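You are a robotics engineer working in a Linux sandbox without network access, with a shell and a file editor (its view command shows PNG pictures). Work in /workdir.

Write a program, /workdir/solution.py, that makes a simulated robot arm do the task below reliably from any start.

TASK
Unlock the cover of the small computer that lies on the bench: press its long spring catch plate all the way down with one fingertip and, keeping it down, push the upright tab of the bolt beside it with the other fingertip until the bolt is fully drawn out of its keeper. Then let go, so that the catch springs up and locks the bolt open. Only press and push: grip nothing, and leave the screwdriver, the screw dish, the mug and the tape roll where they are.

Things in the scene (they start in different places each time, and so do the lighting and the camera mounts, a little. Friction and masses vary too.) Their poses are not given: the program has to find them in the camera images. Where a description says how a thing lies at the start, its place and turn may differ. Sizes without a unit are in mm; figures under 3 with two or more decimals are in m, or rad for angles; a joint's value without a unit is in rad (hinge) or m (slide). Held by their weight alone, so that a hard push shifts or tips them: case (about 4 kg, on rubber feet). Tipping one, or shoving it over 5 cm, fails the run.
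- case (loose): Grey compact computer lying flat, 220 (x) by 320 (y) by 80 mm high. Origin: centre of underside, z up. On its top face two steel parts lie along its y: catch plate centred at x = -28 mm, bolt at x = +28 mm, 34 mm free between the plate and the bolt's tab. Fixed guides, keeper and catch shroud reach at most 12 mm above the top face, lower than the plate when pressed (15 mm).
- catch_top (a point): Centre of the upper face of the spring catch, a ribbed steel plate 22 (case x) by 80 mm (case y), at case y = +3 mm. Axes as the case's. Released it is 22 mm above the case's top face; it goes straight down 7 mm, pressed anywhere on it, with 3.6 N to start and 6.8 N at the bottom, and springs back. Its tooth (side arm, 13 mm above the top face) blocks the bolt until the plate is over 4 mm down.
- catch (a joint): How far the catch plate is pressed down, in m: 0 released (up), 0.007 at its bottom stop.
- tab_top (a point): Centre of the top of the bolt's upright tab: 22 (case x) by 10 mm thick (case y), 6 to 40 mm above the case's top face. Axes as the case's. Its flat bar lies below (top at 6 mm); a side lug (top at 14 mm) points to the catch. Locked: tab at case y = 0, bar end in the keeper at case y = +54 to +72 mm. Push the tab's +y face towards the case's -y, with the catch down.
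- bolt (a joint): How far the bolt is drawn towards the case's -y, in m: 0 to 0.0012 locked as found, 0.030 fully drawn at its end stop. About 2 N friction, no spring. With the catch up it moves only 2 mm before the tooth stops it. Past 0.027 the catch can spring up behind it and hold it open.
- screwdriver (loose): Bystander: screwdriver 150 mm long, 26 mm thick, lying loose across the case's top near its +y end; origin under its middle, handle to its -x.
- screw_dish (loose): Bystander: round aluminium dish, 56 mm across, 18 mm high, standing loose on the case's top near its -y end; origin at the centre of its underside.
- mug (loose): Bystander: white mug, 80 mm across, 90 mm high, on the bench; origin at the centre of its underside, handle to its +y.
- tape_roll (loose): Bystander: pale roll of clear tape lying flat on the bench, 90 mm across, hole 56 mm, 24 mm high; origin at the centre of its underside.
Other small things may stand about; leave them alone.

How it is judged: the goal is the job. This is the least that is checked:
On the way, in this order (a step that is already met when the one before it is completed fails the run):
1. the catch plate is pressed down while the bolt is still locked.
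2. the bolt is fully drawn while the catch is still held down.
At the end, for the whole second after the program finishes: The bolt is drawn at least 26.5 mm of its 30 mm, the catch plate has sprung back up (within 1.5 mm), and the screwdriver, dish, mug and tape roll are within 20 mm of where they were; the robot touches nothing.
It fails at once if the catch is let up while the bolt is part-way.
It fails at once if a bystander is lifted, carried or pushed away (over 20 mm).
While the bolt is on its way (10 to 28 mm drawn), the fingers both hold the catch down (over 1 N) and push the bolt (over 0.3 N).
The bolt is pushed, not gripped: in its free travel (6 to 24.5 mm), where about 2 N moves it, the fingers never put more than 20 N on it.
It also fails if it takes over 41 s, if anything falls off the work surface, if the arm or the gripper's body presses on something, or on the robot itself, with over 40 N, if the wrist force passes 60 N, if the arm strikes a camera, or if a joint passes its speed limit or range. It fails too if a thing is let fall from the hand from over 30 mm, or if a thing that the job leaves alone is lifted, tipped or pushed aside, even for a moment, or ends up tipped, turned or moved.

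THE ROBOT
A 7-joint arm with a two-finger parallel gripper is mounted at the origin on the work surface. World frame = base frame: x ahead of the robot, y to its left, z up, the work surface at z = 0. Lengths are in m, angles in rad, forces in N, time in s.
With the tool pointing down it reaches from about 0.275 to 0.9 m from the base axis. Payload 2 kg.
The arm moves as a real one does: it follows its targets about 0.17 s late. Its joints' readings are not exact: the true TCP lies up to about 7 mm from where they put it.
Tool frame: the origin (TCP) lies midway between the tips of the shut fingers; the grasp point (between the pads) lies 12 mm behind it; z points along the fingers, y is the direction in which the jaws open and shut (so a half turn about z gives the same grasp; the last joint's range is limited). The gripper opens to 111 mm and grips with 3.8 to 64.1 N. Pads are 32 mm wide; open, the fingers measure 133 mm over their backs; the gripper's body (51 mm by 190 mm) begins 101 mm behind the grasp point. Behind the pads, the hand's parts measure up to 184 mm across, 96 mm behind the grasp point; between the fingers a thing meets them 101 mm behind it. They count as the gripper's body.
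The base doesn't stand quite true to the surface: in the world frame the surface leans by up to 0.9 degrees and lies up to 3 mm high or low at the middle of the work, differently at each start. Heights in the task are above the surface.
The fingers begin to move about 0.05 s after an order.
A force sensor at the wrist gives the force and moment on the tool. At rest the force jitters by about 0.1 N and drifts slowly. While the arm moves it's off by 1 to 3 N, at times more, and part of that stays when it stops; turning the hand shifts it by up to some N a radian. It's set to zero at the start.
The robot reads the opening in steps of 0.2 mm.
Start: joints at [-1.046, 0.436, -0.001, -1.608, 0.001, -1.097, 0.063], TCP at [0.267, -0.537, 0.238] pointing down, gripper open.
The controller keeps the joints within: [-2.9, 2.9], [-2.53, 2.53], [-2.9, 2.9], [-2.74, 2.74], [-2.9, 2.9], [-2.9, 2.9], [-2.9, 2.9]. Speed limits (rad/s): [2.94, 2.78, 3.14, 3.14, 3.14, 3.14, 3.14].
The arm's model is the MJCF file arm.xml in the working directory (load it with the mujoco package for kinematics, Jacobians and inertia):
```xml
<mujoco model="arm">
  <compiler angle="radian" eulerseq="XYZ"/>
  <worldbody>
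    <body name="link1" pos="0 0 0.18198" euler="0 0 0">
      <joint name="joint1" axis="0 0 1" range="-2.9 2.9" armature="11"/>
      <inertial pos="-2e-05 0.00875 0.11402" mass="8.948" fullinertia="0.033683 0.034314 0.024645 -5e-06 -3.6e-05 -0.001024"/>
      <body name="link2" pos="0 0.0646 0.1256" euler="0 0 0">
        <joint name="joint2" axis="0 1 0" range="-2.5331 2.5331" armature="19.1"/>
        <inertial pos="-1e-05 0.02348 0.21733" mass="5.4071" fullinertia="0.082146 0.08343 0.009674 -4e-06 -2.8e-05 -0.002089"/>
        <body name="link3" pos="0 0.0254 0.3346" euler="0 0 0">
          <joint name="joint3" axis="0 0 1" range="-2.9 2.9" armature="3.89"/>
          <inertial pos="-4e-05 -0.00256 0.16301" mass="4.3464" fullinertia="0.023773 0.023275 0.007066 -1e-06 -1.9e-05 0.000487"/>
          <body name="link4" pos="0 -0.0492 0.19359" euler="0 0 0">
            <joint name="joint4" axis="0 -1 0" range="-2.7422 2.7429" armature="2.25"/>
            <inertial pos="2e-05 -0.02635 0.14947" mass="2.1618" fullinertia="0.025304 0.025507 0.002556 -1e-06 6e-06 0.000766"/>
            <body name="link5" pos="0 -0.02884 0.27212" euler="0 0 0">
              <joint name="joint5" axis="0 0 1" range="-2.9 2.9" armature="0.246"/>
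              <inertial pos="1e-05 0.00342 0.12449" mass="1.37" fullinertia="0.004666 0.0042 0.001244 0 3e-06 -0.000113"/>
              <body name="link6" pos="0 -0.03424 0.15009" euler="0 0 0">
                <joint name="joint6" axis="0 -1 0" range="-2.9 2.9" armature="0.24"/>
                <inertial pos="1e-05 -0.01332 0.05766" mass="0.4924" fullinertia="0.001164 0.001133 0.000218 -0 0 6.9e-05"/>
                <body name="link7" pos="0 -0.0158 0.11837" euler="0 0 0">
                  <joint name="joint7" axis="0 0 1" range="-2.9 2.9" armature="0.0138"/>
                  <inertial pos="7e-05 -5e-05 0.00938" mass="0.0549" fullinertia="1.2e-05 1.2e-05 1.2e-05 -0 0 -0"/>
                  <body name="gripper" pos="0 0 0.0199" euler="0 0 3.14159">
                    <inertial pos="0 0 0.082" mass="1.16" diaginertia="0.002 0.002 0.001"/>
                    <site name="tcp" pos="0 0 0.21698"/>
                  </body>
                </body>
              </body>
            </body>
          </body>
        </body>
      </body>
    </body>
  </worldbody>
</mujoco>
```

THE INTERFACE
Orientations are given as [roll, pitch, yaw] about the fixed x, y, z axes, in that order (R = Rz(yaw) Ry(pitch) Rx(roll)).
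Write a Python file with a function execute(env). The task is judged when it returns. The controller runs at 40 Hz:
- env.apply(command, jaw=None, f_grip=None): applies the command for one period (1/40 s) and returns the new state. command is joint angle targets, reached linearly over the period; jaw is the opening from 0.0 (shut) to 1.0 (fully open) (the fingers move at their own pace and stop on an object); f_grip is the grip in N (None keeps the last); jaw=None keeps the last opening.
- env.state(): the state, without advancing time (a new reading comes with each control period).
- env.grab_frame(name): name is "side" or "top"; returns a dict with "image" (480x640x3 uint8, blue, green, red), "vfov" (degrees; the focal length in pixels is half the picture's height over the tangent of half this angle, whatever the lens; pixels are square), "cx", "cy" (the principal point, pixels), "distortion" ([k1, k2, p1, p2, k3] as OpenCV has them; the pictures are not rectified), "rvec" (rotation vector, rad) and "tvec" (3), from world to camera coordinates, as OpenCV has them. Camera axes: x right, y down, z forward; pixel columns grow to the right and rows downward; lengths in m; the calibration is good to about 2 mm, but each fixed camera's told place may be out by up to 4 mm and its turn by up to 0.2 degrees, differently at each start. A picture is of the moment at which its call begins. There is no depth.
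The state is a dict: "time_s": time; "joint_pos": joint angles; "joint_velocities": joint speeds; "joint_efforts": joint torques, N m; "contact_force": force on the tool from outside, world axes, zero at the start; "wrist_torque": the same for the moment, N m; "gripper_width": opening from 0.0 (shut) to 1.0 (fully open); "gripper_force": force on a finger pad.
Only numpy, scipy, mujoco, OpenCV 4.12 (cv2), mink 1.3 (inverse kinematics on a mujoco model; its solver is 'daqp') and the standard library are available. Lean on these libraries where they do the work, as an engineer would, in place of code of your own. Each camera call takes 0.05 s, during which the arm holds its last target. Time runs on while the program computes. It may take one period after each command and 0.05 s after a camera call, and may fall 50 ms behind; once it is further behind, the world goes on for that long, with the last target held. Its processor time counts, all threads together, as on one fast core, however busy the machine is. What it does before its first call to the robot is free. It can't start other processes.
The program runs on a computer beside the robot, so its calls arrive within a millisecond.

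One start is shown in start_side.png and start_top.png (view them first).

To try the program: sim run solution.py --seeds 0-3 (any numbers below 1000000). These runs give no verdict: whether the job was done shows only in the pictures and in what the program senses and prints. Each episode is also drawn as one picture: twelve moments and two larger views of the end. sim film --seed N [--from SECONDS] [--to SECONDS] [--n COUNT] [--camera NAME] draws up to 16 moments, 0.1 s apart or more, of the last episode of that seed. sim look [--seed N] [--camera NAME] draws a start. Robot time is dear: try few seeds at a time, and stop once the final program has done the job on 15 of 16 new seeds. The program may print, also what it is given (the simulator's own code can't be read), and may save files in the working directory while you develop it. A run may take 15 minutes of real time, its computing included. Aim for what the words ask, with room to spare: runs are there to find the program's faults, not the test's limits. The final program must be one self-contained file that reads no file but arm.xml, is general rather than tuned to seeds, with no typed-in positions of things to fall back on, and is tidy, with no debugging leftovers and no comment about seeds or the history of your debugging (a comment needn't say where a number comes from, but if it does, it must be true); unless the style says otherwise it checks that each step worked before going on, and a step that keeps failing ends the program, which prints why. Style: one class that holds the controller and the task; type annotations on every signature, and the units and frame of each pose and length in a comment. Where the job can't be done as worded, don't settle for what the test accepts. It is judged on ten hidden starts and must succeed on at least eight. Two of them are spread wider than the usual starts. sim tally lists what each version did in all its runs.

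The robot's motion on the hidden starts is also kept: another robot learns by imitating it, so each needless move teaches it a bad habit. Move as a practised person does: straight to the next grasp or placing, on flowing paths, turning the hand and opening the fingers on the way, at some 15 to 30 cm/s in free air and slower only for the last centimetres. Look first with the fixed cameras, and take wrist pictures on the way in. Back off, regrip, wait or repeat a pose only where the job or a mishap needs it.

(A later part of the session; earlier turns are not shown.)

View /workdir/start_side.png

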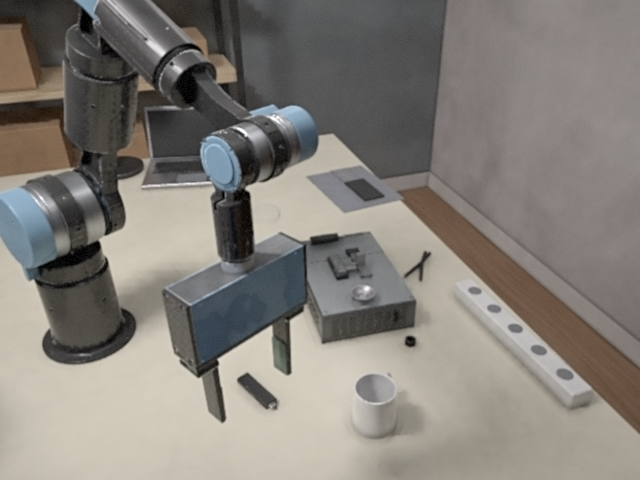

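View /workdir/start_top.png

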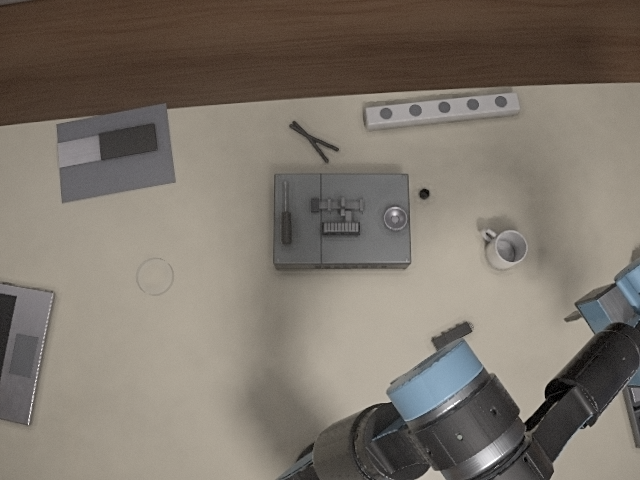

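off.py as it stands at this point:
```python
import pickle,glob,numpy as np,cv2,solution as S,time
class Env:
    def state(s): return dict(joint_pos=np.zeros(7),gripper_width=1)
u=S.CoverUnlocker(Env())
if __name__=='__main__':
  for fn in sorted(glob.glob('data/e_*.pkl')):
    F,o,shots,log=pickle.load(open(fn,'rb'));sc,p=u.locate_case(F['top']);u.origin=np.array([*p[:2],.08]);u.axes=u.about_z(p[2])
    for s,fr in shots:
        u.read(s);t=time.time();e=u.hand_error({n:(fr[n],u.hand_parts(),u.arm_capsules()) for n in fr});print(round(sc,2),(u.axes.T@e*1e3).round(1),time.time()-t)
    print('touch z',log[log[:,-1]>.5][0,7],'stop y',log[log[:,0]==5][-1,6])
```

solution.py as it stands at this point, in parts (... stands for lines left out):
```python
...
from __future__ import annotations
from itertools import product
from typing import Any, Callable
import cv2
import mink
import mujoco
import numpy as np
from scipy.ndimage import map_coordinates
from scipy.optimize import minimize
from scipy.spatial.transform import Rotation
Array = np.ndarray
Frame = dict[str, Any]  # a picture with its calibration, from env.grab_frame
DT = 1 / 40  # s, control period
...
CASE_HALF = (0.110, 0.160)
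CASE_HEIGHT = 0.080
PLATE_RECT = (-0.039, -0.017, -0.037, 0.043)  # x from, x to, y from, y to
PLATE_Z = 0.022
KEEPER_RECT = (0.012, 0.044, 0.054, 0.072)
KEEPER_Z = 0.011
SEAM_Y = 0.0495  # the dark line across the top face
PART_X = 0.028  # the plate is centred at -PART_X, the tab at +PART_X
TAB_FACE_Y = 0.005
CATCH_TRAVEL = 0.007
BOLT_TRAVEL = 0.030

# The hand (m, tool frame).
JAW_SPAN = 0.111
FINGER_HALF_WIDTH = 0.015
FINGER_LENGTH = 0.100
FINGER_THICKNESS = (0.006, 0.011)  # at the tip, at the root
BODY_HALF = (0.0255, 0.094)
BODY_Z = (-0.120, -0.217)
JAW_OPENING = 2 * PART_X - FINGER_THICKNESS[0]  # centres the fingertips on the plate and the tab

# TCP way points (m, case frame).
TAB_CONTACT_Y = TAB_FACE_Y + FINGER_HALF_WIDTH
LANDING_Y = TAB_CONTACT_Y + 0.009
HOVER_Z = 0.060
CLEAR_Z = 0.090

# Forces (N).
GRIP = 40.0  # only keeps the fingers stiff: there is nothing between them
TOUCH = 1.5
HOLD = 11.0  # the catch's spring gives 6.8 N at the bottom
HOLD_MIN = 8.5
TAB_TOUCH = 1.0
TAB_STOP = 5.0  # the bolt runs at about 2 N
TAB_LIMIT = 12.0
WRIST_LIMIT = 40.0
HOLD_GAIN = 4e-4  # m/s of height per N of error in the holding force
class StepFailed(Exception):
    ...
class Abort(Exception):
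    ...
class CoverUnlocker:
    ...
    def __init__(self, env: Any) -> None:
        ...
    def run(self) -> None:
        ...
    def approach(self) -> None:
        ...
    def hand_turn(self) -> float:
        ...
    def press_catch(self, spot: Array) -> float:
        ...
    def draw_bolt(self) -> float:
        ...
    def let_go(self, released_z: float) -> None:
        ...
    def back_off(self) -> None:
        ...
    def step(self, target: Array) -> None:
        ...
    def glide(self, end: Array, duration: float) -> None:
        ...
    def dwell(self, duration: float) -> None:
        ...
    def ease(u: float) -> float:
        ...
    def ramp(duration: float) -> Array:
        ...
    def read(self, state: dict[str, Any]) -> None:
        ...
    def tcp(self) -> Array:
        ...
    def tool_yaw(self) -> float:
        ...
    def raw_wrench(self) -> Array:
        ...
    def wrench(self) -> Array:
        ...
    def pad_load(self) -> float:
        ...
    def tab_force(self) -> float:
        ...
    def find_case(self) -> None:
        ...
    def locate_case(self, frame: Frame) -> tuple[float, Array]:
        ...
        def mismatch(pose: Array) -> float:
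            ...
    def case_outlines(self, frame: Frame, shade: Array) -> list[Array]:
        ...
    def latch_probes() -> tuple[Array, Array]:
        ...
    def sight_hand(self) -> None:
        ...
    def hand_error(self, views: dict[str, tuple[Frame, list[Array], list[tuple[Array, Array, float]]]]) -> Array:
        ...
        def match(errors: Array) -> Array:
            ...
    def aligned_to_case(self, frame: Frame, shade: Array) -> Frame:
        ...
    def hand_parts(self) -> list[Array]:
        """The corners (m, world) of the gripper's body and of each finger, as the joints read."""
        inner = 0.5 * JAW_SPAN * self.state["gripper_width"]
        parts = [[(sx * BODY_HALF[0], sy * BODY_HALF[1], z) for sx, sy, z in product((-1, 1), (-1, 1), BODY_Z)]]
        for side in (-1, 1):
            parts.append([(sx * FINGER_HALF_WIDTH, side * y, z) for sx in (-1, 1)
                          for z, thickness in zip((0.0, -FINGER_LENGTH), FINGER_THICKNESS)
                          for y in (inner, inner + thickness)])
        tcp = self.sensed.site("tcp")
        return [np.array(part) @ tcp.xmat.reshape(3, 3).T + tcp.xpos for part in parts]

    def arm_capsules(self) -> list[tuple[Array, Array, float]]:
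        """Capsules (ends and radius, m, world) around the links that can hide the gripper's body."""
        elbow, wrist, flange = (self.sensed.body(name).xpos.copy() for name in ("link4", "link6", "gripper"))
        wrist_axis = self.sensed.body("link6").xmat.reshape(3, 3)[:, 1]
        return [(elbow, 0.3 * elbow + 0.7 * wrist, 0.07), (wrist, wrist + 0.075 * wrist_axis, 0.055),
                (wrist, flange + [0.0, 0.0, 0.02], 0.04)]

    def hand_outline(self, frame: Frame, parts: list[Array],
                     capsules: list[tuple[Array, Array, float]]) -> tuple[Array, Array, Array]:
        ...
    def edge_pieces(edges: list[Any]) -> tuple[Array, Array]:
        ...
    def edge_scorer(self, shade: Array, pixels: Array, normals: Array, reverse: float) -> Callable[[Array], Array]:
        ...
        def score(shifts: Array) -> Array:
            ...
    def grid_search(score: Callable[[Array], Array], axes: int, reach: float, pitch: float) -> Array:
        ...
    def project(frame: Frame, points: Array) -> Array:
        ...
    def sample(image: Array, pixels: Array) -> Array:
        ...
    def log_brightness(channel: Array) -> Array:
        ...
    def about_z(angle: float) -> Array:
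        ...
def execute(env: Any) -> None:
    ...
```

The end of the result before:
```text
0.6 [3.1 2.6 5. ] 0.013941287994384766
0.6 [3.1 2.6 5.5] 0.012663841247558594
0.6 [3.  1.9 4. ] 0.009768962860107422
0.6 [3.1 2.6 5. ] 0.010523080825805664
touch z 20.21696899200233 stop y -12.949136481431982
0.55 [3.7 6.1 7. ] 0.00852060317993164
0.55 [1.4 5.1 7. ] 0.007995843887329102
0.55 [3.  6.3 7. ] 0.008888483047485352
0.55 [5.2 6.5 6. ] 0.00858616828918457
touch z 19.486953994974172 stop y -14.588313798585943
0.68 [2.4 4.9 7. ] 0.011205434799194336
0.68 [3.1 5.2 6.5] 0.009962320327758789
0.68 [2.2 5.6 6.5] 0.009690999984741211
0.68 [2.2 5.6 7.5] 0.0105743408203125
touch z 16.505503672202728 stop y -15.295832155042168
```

```bash
cd /workdir; sh mkdev.sh; sim run dev.py --seeds 2-7
```

```text
seed 2: ran (9.02 s)
  peaks (forces smoothed over 0.04 s; joint_speed as a share of its limit): {'wrist_N': 24.53, 'joint_speed': 0.25}
  printed:
    case 0.68 [ 0.437 -0.135 -1.12 ]
    err(case) [2.4 4.9 8. ] cpu 0.011
    touch z 24.6 sunk 7.2
    stop y -11.2 Fz 7.8 22.1 Fy max 15.2 z range 0.59 x 2.9
    followed 0.1 tab max 9.8
    Unlocked: bolt pushed 29 mm to its stop, catch up again.
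seed 3: ran (9.32 s)
  peaks (forces smoothed over 0.04 s; joint_speed as a share of its limit): {'wrist_N': 27.98, 'joint_speed': 0.35}
  printed:
    case 0.62 [ 0.556 -0.085 -0.24 ]
    err(case) [1.5 2.4 6. ] cpu 0.017
    touch z 20.8 sunk 7.0
    stop y -4.3 Fz 9.5 22.8 Fy max 19.1 z range 0.34 x 1.1
    followed 0.0 tab max 11.7
    Unlocked: bolt pushed 28 mm to its stop, catch up again.
seed 4: ran (10.47 s)
  peaks (forces smoothed over 0.04 s; joint_speed as a share of its limit): {'wrist_N': 20.4, 'joint_speed': 0.35}
  printed:
    case 0.59 [ 0.625  0.106 -0.444]
    err(case) [-2.1 -3.8  1.5] cpu 0.013
    touch z 20.6 sunk 7.0
    stop y -9.8 Fz 9.5 20.1 Fy max 15.8 z range 0.88 x 1.4
    followed -0.2 tab max 8.6
    Unlocked: bolt pushed 28 mm to its stop, catch up again.
seed 5: ran (9.82 s)
  peaks (forces smoothed over 0.04 s; joint_speed as a share of its limit): {'wrist_N': 26.76, 'joint_speed': 0.39}
  printed:
    case 0.67 [ 0.46   0.062 -0.367]
    err(case) [-1.4 -0.5  5. ] cpu 0.012
    touch z 23.8 sunk 7.1
    stop y -10.8 Fz 8.4 23.1 Fy max 16.9 z range 0.5 x 2.0
    followed -0.6 tab max 10.1
    Unlocked: bolt pushed 28 mm to its stop, catch up again.
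seed 6: ran (9.32 s)
  peaks (forces smoothed over 0.04 s; joint_speed as a share of its limit): {'wrist_N': 26.8, 'joint_speed': 0.36}
  printed:
    case 0.54 [ 0.468 -0.048 -0.173]
    err(case) [ 1.3 -1.8 -1. ] cpu 0.011
    touch z 21.2 sunk 7.3
    stop y -8.6 Fz 9.5 21.9 Fy max 18.9 z range 0.39 x 1.4
    followed -0.9 tab max 11.8
    Unlocked: bolt pushed 29 mm to its stop, catch up again.
seed 7: ran (10.25 s)
  peaks (forces smoothed over 0.04 s; joint_speed as a share of its limit): {'wrist_N': 21.74, 'joint_speed': 0.36}
  printed:
    case 0.52 [ 0.591  0.081 -0.437]
    err(case) [-1.1 -1.1  4. ] cpu 0.012
    touch z 24.5 sunk 7.2
    stop y -10.2 Fz 9.3 20.1 Fy max 13.9 z range 0.47 x 1.2
    followed -1.3 tab max 8.3
    Unlocked: bolt pushed 29 mm to its stop, catch up again.
seed 2 drawn, picture: /workdir/pics/film_13_2.png
seed 3 drawn, picture: /workdir/pics/film_13_3.png
seed 4 drawn, picture: /workdir/pics/film_13_4.png
seed 5 drawn, picture: /workdir/pics/film_13_5.png
seed 6 drawn, picture: /workdir/pics/film_13_6.png
seed 7 drawn, picture: /workdir/pics/film_13_7.png
6 run
```

```bash
cd /workdir; cat > viz.py <<'E'
import pickle,glob,numpy as np,cv2,sys,os
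from off import u,S
def panel(frame,name,parts,caps,e,hw=70,k=4):
    if name=='side': frame=u.aligned_to_case(frame,u.log_brightness(frame['image'][...,2]))
    else: parts=parts[:1]
    c=u.origin+[0,0,.11 if name=='side' else .2];a,b=u.project(frame,c).astype(int)
    im=cv2.resize(cv2.getRectSubPix(frame['image'],(2*hw+1,2*hw+1),(float(a),float(b))),None,fx=k,fy=k,interpolation=cv2.INTER_CUBIC);im=(255*(im/255)**.7).astype(np.uint8)
    px=u.hand_outline(frame,[p+e for p in parts],caps)[0].reshape(-1,2)
    cs=np.array([(-1,-1),(1,-1),(1,1),(-1,1),(-1,-1)])*S.CASE_HALF;cs=np.vstack([np.linspace(cs[i],cs[i+1],40) for i in range(4)])
    q=u.project(frame,np.c_[cs,0*cs[:,0]]@u.axes.T+u.origin)
    for P,col in((px,(0,0,255)),(q,(0,255,0))):
        for p in P: cv2.circle(im,((p-[a-hw,b-hw]+.5)*k-.5).round().astype(int),1,col,-1)
    return im
def load(): return [pickle.load(open(f,'rb')) for f in sorted(glob.glob('data/r_*.pkl'),key=os.path.getmtime)]
if __name__=='__main__':
  T=[]
  for r in [load()[int(i)] for i in sys.argv[1:]]:
    v,u.origin,u.axes,e,st=r['looks'][0]
    for n,s in zip(('top','side'),st): u.read(s);v[n]=(v[n][0],u.hand_parts(),u.arm_capsules())
    e=u.hand_error(v);print((u.axes.T@e*1e3).round(1),round(r.get('z',0)*1e3,1),round(r.get('y',0)*1e3,1))
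    T.append(np.hstack([panel(*[v[n][0],n,*v[n][1:]],e) for n in('side','top')]))
  cv2.imwrite('pics/z.png',np.vstack([np.hstack(T[i:i+2]) for i in range(0,len(T),2)]))
E
python viz.py 0 1 2 3 4 5
python -c "
from viz import *
np.set_printoptions(precision=1,suppress=True,linewidth=200,threshold=100000)
r=min(load(),key=lambda r:-r['y']);L=r['log'];print(L[L[:,0]>0][::2,:13])"
```

View /workdir/pics/z.png

```text
[-1.4 -0.5  5. ] 23.8 -10.8
[1.5 2.4 6. ] 20.8 -4.3
[-2.1 -3.8  1.5] 20.6 -9.8
[2.4 4.9 8. ] 24.6 -11.2
[ 1.3 -1.8 -1. ] 21.2 -8.6
[-1.1 -1.1  4. ] 24.5 -10.2
[[  1.    2.8   1.5  31.4  65.8   1.1  30.9  67.1   0.2  -0.1   0.3   0.    0.2]
 [  1.    2.8   1.3  31.2  64.5   1.3  30.9  66.9  -0.   -0.    0.2   0.   -0. ]
 [  1.    2.9   1.1  30.9  62.3   1.6  31.   66.7  -0.   -0.4   0.3   0.   -0.3]
 [  1.    2.9   0.9  30.4  59.    2.1  31.1  66.4  -0.2  -0.1  -0.1   0.   -0.1]
 [  1.    3.    0.6  30.   55.5   2.7  31.3  65.3   0.3   0.1  -0.    0.    0.1]
 [  1.    3.    0.3  29.5  52.    2.8  31.2  63.3   0.3  -0.    0.2   0.   -0. ]
 [  1.    3.1   0.1  29.2  48.5   2.2  31.2  60.3  -0.8  -0.4   0.3   0.   -0.2]
 [  1.    3.1   0.   29.   45.    1.4  31.   56.8  -0.9   0.4  -0.3   0.    0.1]
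 [  1.    3.2   0.   29.   41.5   0.7  30.6  53.1  -0.3   1.1  -0.5   0.    0.5]
 [  1.    3.2   0.   29.   38.5   0.3  30.3  49.4   0.1  -0.6  -0.2   0.   -0.2]
 [  1.    3.3   0.   29.   35.8   0.   30.   45.7  -0.2   0.9  -0.5   0.    0.3]
 [  1.    3.3   0.   29.   33.4  -0.1  29.7  42.4   0.   -0.2   0.2   0.   -0.1]
 [  1.    3.4   0.   29.   31.4  -0.2  29.5  39.3  -0.1  -0.1  -0.2   0.    0.2]
 [  1.    3.4   0.   29.   29.6  -0.2  29.4  36.5  -0.5   0.3   0.4   0.    0.1]
 [  1.    3.5   0.   29.   28.   -0.2  29.3  34.2   0.3   0.7   0.5   0.    0.5]
 [  1.    3.5   0.   29.   26.6  -0.2  29.3  32.    0.1   0.3   0.    0.    0.1]
 [  1.    3.6   0.   29.   25.4  -0.1  29.3  30.3  -0.5   0.4   0.2   0.    0.2]
 [  1.    3.6   0.   29.   24.4  -0.   29.3  28.7   0.3  -0.4  -0.5   0.   -0.3]
 [  1.    3.7   0.   29.   23.5  -0.   29.3  27.3  -0.2  -0.3  -0.4   0.   -0.3]
 [  1.    3.7   0.   29.   22.6   0.   29.3  26.1   0.    0.5   0.1   0.    0.2]
 [  1.    3.8   0.   29.   21.7   0.   29.3  25.    0.3   0.1   0.    0.    0. ]
 [  1.    3.8   0.   29.   20.8   0.1  29.2  24.1   0.3   0.1  -0.1   0.    0.1]
 [  1.    3.9   0.   29.   19.9   0.1  29.2  23.2  -0.1   0.   -0.1   0.    0.1]
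 [  1.    3.9   0.   29.   19.    0.1  29.   22.2   0.3   0.3   0.3   0.    0.3]
 [  1.    4.    0.   29.   18.1   0.2  29.   21.3  -0.   -0.1   0.3   0.   -0.1]
 [  1.    4.    0.   29.   17.2   0.1  29.   20.4  -0.3   0.6   3.2   3.4   0. ]
 [  1.    4.1   0.   29.   16.3   0.2  29.   19.6  -1.3   0.5   4.    3.8  -0.1]
 [  1.    4.1   0.   29.   15.4   0.1  29.1  18.7  -1.    0.7   4.3   4.1   0. ]
 [  1.    4.2   0.   29.   14.6   0.1  29.   17.8  -0.8   1.2   4.5   4.6   0.2]
 [  1.    4.2   0.   29.   14.2   0.1  29.   16.9  -0.9   1.2   5.1   5.    0.2]
 [  1.    4.3   0.   29.   14.    0.1  29.   16.   -0.7   1.3   5.2   5.3   0.2]
 [  1.    4.3   0.   29.   13.9   0.1  29.   15.3  -1.2   1.1   5.2   5.6   0.1]
 [  1.    4.4   0.   29.   13.7   0.1  29.   14.8  -1.2   1.    6.    5.8  -0.1]
 [  1.    4.4   0.   29.   13.6   0.1  29.   14.5  -1.5   1.3   6.1   6.   -0.1]
 [  1.    4.5   0.   29.   13.4   0.1  29.   14.2  -1.6   1.4   6.4   6.1   0. ]
 [  1.    4.5   0.   29.   13.3   0.1  29.   14.   -1.6   1.2   6.6   6.1  -0.1]
 [  1.    4.6   0.   29.   13.1   0.1  29.   13.9  -1.7   1.4   6.4   6.2   0.1]
 [  1.    4.6   0.   29.   13.    0.1  29.1  13.8  -2.1   2.    8.8   8.5   0. ]
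 [  2.    4.7   0.   28.8  12.9   0.1  29.1  13.8  -2.4   2.2  10.1   9.9  -0. ]
 [  2.    4.7   0.   28.4  12.9   0.1  29.1  13.7  -2.5   2.5  10.8  10.8   0. ]
 [  2.    4.8   0.   27.7  12.9   0.1  29.   13.7  -2.8   2.6  11.2  11.2  -0.1]
 [  2.    4.8   0.   26.7  12.9   0.1  29.   13.7  -3.4   4.4  12.1  11.8   0.2]
 [  2.    4.9   0.   25.6  12.9   0.1  28.9  13.7  -3.4   6.3  13.1  13.    0.5]
 [  2.    4.9   0.   24.1  13.    0.   28.9  13.6  -3.9   8.9  14.7  14.9   0.7]
 [  2.    5.    0.   22.6  13.1   0.1  28.7  13.6  -4.3  10.9  16.5  16.8   0.8]
 [  2.    5.    0.   21.1  13.2   0.1  28.4  13.5  -4.7  13.8  18.9  19.1   0.5]
 [  2.    5.1   0.   19.6  13.4   0.1  28.1  13.5  -3.8  15.7  21.5  21.8   0.2]
 [  2.    5.1   0.   18.1  13.6   0.2  27.6  13.5  -4.4  17.3  22.4  22.6  -0. ]
 [  2.    5.2   0.   16.6  13.8   0.5  26.5  13.6  -3.4  14.4  19.   19.6  -0.4]
 [  2.    5.2   0.   15.1  14.    0.8  25.   13.6  -2.5  12.7  16.8  17.2  -0.3]
 [  2.    5.3   0.   13.6  14.1   1.   23.4  13.7  -2.2  14.1  14.8  18.3   2.1]
 [  2.    5.3   0.   12.1  14.1   1.   21.9  13.7  -1.3  13.   14.2  17.4   2. ]
 [  2.    5.4   0.   10.6  14.2   1.   20.3  13.7  -1.   12.5  12.7  16.4   2.1]
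 [  2.    5.4   0.    9.1  14.2   1.   18.6  13.8  -1.   11.9  11.8  15.5   2.3]
 [  2.    5.5   0.    7.6  14.2   1.   16.9  13.7  -0.8  11.7  10.9  15.1   2.4]
 [  2.    5.5   0.    6.1  14.2   1.1  15.4  13.8  -0.5  11.5  10.4  14.7   2.7]
 [  2.    5.6   0.    4.6  14.2   1.1  13.8  13.7  -0.3  11.2  10.6  14.3   2.5]
 [  2.    5.6   0.    3.1  14.2   1.   12.3  13.7  -0.2  10.9  10.3  14.2   2.4]
 [  2.    5.7   0.    1.6  14.2   1.   10.7  13.7  -0.2  10.9  10.8  14.2   2.4]
 [  2.    5.7   0.    0.1  14.2   1.    9.2  13.7  -0.3  10.9  11.1  14.2   2.3]
 [  2.    5.8   0.   -1.4  14.2   1.    7.7  13.7   0.1  10.8  10.3  14.2   2.2]
 [  2.    5.8   0.   -2.9  14.2   1.1   6.1  13.7   0.   11.   10.1  14.1   2.4]
 [  2.    5.9   0.   -4.4  14.2   1.1   4.6  13.6  -0.8  11.3   9.7  14.1   2.7]
 [  2.    5.9   0.   -5.7  14.1   1.    3.1  13.6  -1.2  11.2   9.9  14.1   2.5]
 [  2.    6.    0.   -6.9  14.1   1.    1.6  13.6  -0.1  11.2  10.2  14.    2.5]
 [  2.    6.    0.   -8.   14.1   1.    0.2  13.6  -0.8  10.9  10.2  14.    2.4]
 [  2.    6.1   0.   -8.8  14.1   1.1  -1.2  13.6  -0.2  10.7  10.6  14.    2.2]
 [  2.    6.1   0.   -9.6  14.1   1.   -2.4  13.6  -0.4  10.5  10.4  13.9   2.2]
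 [  2.    6.2   0.  -10.2  14.1   1.   -3.5  13.6  -0.4  10.4  10.8  13.9   2.1]
 [  2.    6.2   0.  -10.8  14.1   1.1  -4.2  13.6  -1.6  17.2  11.4  20.8   9.1]
 [  3.    6.3   0.  -11.   14.1   1.   -4.3  13.6  -1.6  18.3  12.4  22.2  10.5]
 [  3.    6.3   0.  -10.   14.5   1.1  -4.3  13.6  -1.7  19.5  12.2  22.   10.7]
 [  3.    6.4   0.   -8.3  15.4   1.1  -4.4  13.6  -1.6  19.4  10.6  22.1  11.6]
 [  3.    6.4   0.   -6.2  16.6   1.1  -4.4  13.6  -0.8  17.9   7.1  20.7  11.7]
 [  3.    6.5   0.   -4.1  18.2   1.1  -4.3  13.8   0.7  12.6   0.4  15.4   8.7]
 [  3.    6.5   0.   -2.4  20.2   1.   -4.2  14.1   1.5   8.2   1.6  11.7   6. ]
 [  3.    6.6   0.   -1.5  22.5   1.   -4.1  14.9   2.6   4.5   3.3   8.5   2.9]
 [  3.    6.6   0.   -1.3  25.2   1.   -4.   16.3   2.9   1.8   4.    5.9   1.2]
 [  3.    6.7   0.   -1.3  28.1   0.9  -4.   18.4   2.6  -0.5   3.5   3.9  -0.1]
 [  3.    6.7   0.   -1.3  31.4   0.3  -3.7  20.8   1.9  -0.4   2.    2.5  -0.2]
 [  3.    6.8   0.   -1.3  34.8  -1.   -3.4  23.4   0.    0.2  -0.    0.    0.1]
 [  3.    6.8   0.   -1.3  38.4  -1.6  -3.1  26.3  -0.6  -0.5  -0.9   0.   -0.3]
 [  3.    6.9   0.   -1.3  42.2  -1.4  -2.8  29.6  -0.2  -0.2  -0.7   0.   -0. ]
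 [  3.    6.9   0.   -1.3  46.1  -1.   -2.6  33.3  -0.   -0.1  -0.3   0.   -0.1]
 [  3.    7.    0.   -1.3  50.   -0.5  -2.4  37.2   0.2   0.1  -0.    0.    0.1]
 [  3.    7.    0.   -1.3  54.   -0.3  -2.4  41.1   0.8  -0.8  -0.4   0.   -0.4]
 [  3.    7.1   0.   -1.3  58.   -0.1  -2.2  45.1   0.1  -0.6   0.2   0.   -0.3]
 [  3.    7.1   0.   -1.3  61.9  -0.1  -2.1  49.1   0.6  -0.1  -1.2   0.   -0. ]
 [  3.    7.2   0.   -1.3  65.6  -0.   -2.   53.   -0.3  -0.5  -0.5   0.   -0.4]
 [  3.    7.2   0.   -1.3  69.3   0.   -1.9  56.9   0.7   0.1  -0.5   0.    0.1]
 [  3.    7.3   0.   -1.3  72.7   0.1  -1.8  60.8  -0.2  -0.2  -0.5   0.   -0. ]
 [  3.    7.3   0.   -1.3  75.9   0.1  -1.8  64.5  -0.1  -0.6   0.1   0.   -0.3]
 [  3.    7.4   0.   -1.3  78.9   0.2  -1.8  68.2  -0.2  -0.3   0.1   0.   -0.2]
 [  3.    7.4   0.   -1.3  81.5   0.1  -1.7  71.6  -0.1   0.2  -0.5   0.    0.1]
 [  3.    7.5   0.   -1.3  83.9   0.1  -1.7  74.8   0.5   0.1  -0.1   0.    0.2]
 [  3.    7.5   0.   -1.3  85.9   0.1  -1.7  77.8   0.6  -0.1  -0.3   0.    0.1]
 [  3.    7.6   0.   -1.3  87.5   0.1  -1.7  80.5   0.3  -0.4  -0.1   0.   -0.2]
 [  3.    7.6   0.   -1.3  88.7   0.1  -1.7  82.8   0.1   0.1  -0.2   0.    0.1]
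 [  3.    7.7   0.   -1.3  89.5   0.1  -1.6  84.8   0.   -0.4   0.4   0.   -0.1]
 [  3.    7.7   0.   -1.3  89.9   0.1  -1.5  86.5   0.   -0.7   0.1   0.   -0.3]
 [  3.    7.8   0.   -1.3  89.9   0.1  -1.5  87.8  -0.3  -0.6  -0.5   0.   -0.3]
 [  3.    7.8   0.   -1.3  89.9   0.1  -1.4  88.7  -0.1  -0.4   0.    0.   -0.1]
 [  3.    7.9   0.   -1.3  89.9   0.1  -1.3  89.2   0.1  -0.3   0.1   0.   -0.1]
 [  3.    7.9   0.   -1.3  89.9   0.   -1.4  89.4   0.   -0.4  -0.1   0.   -0.2]]
```

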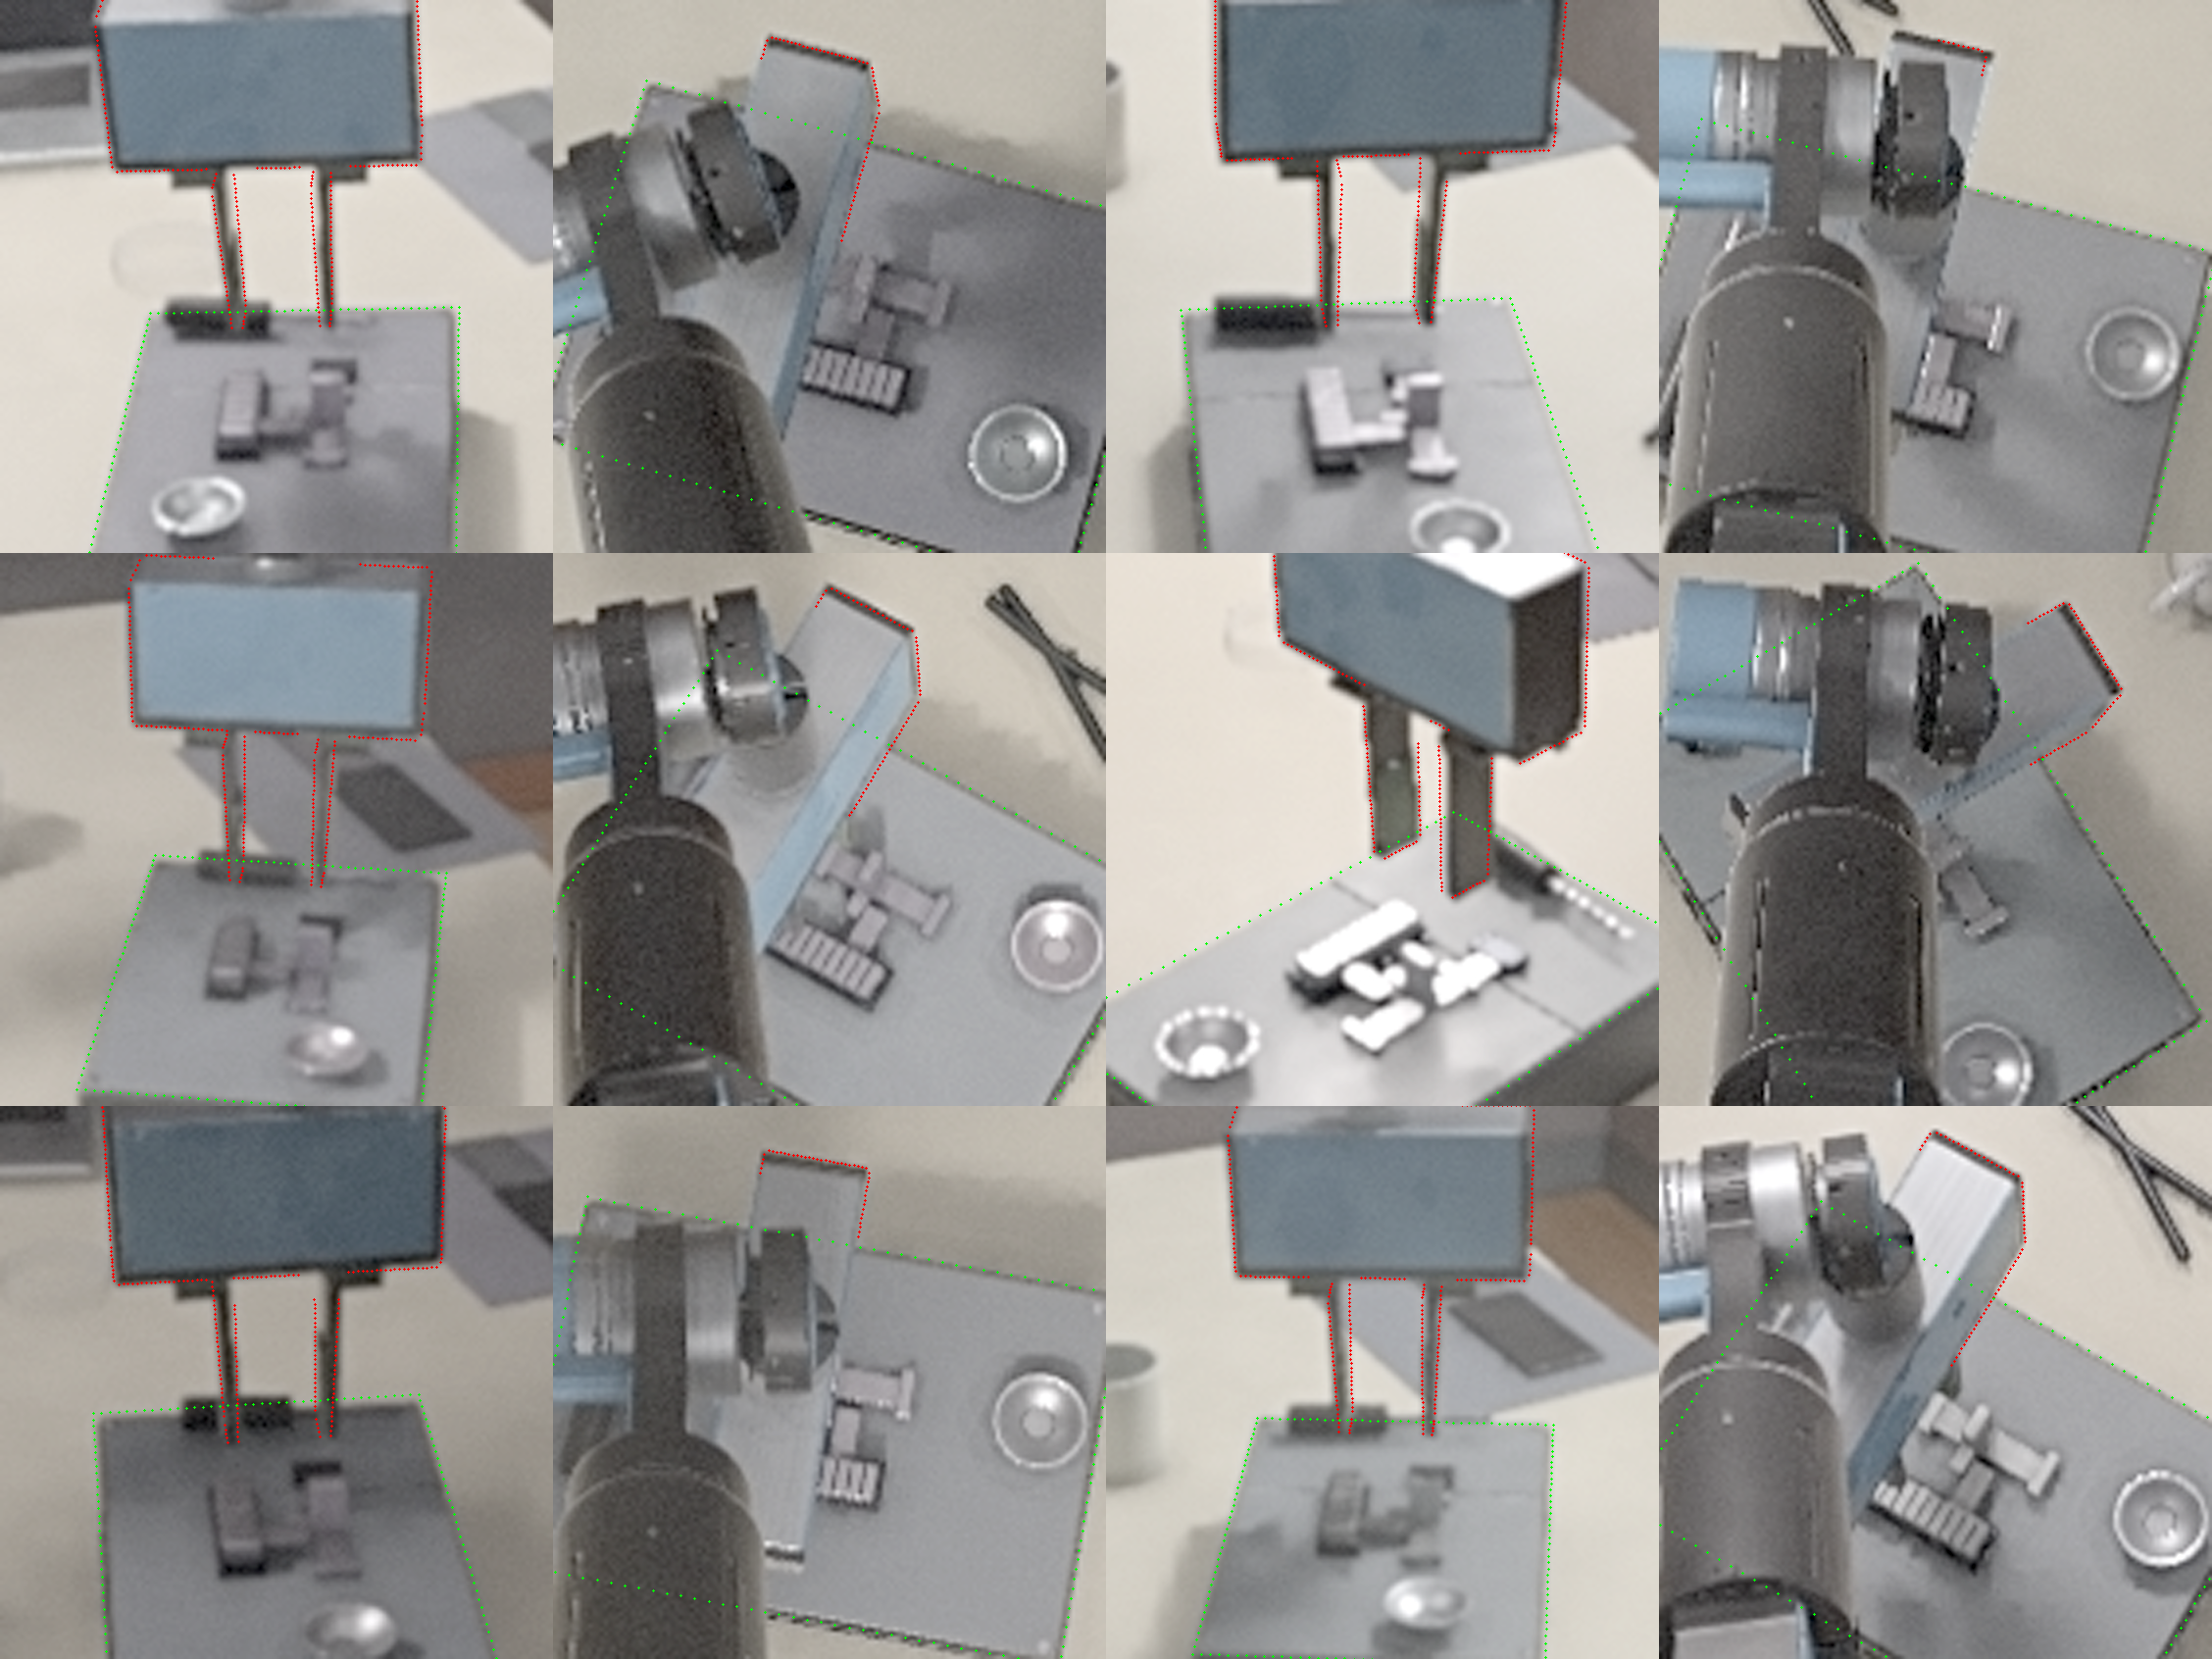

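```bash
cd /workdir; python - <<'E'
s=open('solution.py').read()
s=s.replace('''FINGER_THICKNESS = (0.006, 0.011)  # at the tip, at the root
''','''FINGER_TIP = (0.001, 0.006)  # inner and outer face, outwards from the jaw's opening
FINGER_ROOT = (0.003, 0.011)
''').replace("2 * PART_X - FINGER_THICKNESS[0]","2 * PART_X - sum(FINGER_TIP)")
s=s.replace('''            parts.append([(sx * FINGER_HALF_WIDTH, side * y, z) for sx in (-1, 1)
                          for z, thickness in zip((0.0, -FINGER_LENGTH), FINGER_THICKNESS)
                          for y in (inner, inner + thickness)])''','''            parts.append([(sx * FINGER_HALF_WIDTH, side * (inner + face), z) for sx in (-1, 1)
                          for z, faces in ((0.0, FINGER_TIP), (-FINGER_LENGTH, FINGER_ROOT)) for face in faces])''')
s=s.replace('''        return [(elbow, 0.3 * elbow + 0.7 * wrist, 0.07), (wrist, wrist + 0.075 * wrist_axis, 0.055),
                (wrist, flange + [0.0, 0.0, 0.02], 0.04)]''','''        forearm = self.sensed.body("link5").xpos.copy()
        return [(elbow, forearm, 0.05), (wrist, wrist + 0.075 * wrist_axis, 0.042),
                (wrist - 0.012 * wrist_axis, flange, 0.028)]''')
open('solution.py','w').write(s)
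E
cat > cal.py <<'E'
from viz import *
D=[]
for r in load():
    v,o,a,e,st=r['looks'][0]
    if 'y' in r: D.append(([v[n][0] for n in('top','side')],st,o,a,r['z']-(a.T@e)[2],r['y']-(a.T@e)[1]))
for fn in sorted(glob.glob('data/e_*.pkl'))[:2]:
    F,o,shots,log=pickle.load(open(fn,'rb'));s,fr=shots[0]
    D.append(([fr['top'],fr['side']],[s,s],np.array([o[1],o[2],.08]),u.about_z(o[3]),log[log[:,-1]>.5][0,7]/1e3,log[log[:,0]==5][-1,6]/1e3))
gs=S.CoverUnlocker.grid_search;last=[0]
def g(score,*a):
    b=gs(score,*a);last[0]=score(b[None])[0]-np.median(score(np.random.RandomState(0).uniform(-.012,.012,(400,len(b)))));return b
u.grid_search=g
def ev(show=False):
    t=0;res=[]
    for fs,st,u.origin,u.axes,z,y in D:
        v={}
        for n,f,s in zip(('top','side'),fs,st): u.read(s);v[n]=(f,u.hand_parts(),u.arm_capsules())
        e=u.axes.T@u.hand_error(v);t+=last[0];res.append([*e*1e3,(y+e[1])*1e3,(z+e[2])*1e3,last[0],np.degrees(np.arctan2(u.axes[1,0],u.axes[0,0]))])
    if show: res=np.array(res);print(res.round(1),'\n',res.mean(0).round(1),res.std(0).round(1))
    return t
if __name__=='__main__':
  np.set_printoptions(suppress=True);ev(True)
  if len(sys.argv)>1:
    for it in range(2):
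      for name,i in [('FINGER_HALF_WIDTH',None)]+[(n,i) for n in('FINGER_TIP','FINGER_ROOT','BODY_HALF','BODY_Z') for i in(0,1)]:
        b=getattr(S,name);c=[]
        for d in np.arange(-3,3.1,1)*1e-3:
            x=b+d if i is None else tuple(v+d*(k==i) for k,v in enumerate(b));setattr(S,name,x);c.append((ev(),x))
        setattr(S,name,max(c)[1]);print(name,np.round(max(c)[1],4),[int(a) for a,_ in c])
    ev(True)
E
python cal.py 1
```

```text
[[ -1.2  -1.    5.5 -11.3  24.3  28.8 -21. ]
 [  0.4  -1.5   8.   -8.2  22.8  28.5 -13.8]
 [ -2.1  -3.8   1.5  -9.8  20.6  12.  -25.4]
 [  2.4   4.9   8.  -11.2  24.6  29.  -64.1]
 [  1.6  -0.7  -1.   -7.6  21.2  28.3  -9.9]
 [ -1.6  -1.3   4.  -10.4  24.5  21.5 -25. ]
 [  3.1   2.6   5.  -10.4  25.2  21.  -32.1]
 [  3.7   6.1   7.   -8.5  26.5  11.8  56. ]] 
 [  0.8   0.7   4.7  -9.7  23.7  22.6 -16.9] [ 2.1  3.2  3.   1.3  1.9  6.9 31.6]
FINGER_HALF_WIDTH 0.013 [183, 184, 182, 180, 178, 174, 170]
FINGER_TIP [0.002 0.006] [177, 180, 182, 184, 184, 182, 178]
FINGER_TIP [0.002 0.007] [170, 175, 180, 184, 185, 185, 183]
FINGER_ROOT [0.003 0.011] [179, 180, 183, 185, 185, 183, 181]
FINGER_ROOT [0.003 0.011] [177, 181, 184, 185, 185, 182, 180]
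BODY_HALF [0.0255 0.094 ] [175, 179, 183, 185, 184, 178, 173]
BODY_HALF [0.0255 0.094 ] [166, 176, 183, 185, 184, 175, 164]
BODY_Z [-0.12  -0.217] [181, 182, 184, 185, 182, 182, 179]
BODY_Z [-0.12  -0.219] [186, 187, 186, 185, 182, 179, 177]
FINGER_HALF_WIDTH 0.013 [180, 182, 184, 187, 185, 183, 181]
FINGER_TIP [0.002 0.007] [184, 184, 186, 187, 185, 181, 177]
FINGER_TIP [0.002 0.007] [177, 182, 186, 187, 186, 185, 184]
FINGER_ROOT [0.003 0.011] [180, 182, 184, 187, 186, 184, 182]
FINGER_ROOT [0.003 0.011] [178, 183, 186, 187, 186, 184, 182]
BODY_HALF [0.0255 0.094 ] [180, 184, 185, 187, 183, 177, 170]
BODY_HALF [0.0255 0.094 ] [167, 177, 183, 187, 183, 173, 161]
BODY_Z [-0.122 -0.219] [186, 188, 187, 187, 183, 182, 177]
BODY_Z [-0.122 -0.22 ] [187, 188, 188, 188, 185, 182, 179]
[[ -1.4  -0.5   3.5 -10.8  22.3  29.3 -21. ]
 [  0.7  -0.9   5.   -7.6  19.8  29.9 -13.8]
 [ -2.1  -3.8   0.5  -9.8  19.6  12.4 -25.4]
 [  2.6   4.3   6.  -11.9  22.6  31.  -64.1]
 [  2.2  -1.1  -4.   -8.   18.2  27.8  -9.9]
 [ -1.6  -1.3   2.  -10.4  22.5  23.2 -25. ]
 [  2.2   3.1   2.5  -9.8  22.7  22.  -32.1]
 [  3.6   5.4   4.5  -9.2  24.   12.9  56. ]] 
 [  0.8   0.7   2.5  -9.7  21.5  23.5 -16.9] [ 2.1  3.   3.   1.3  1.9  6.9 31.6]
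```

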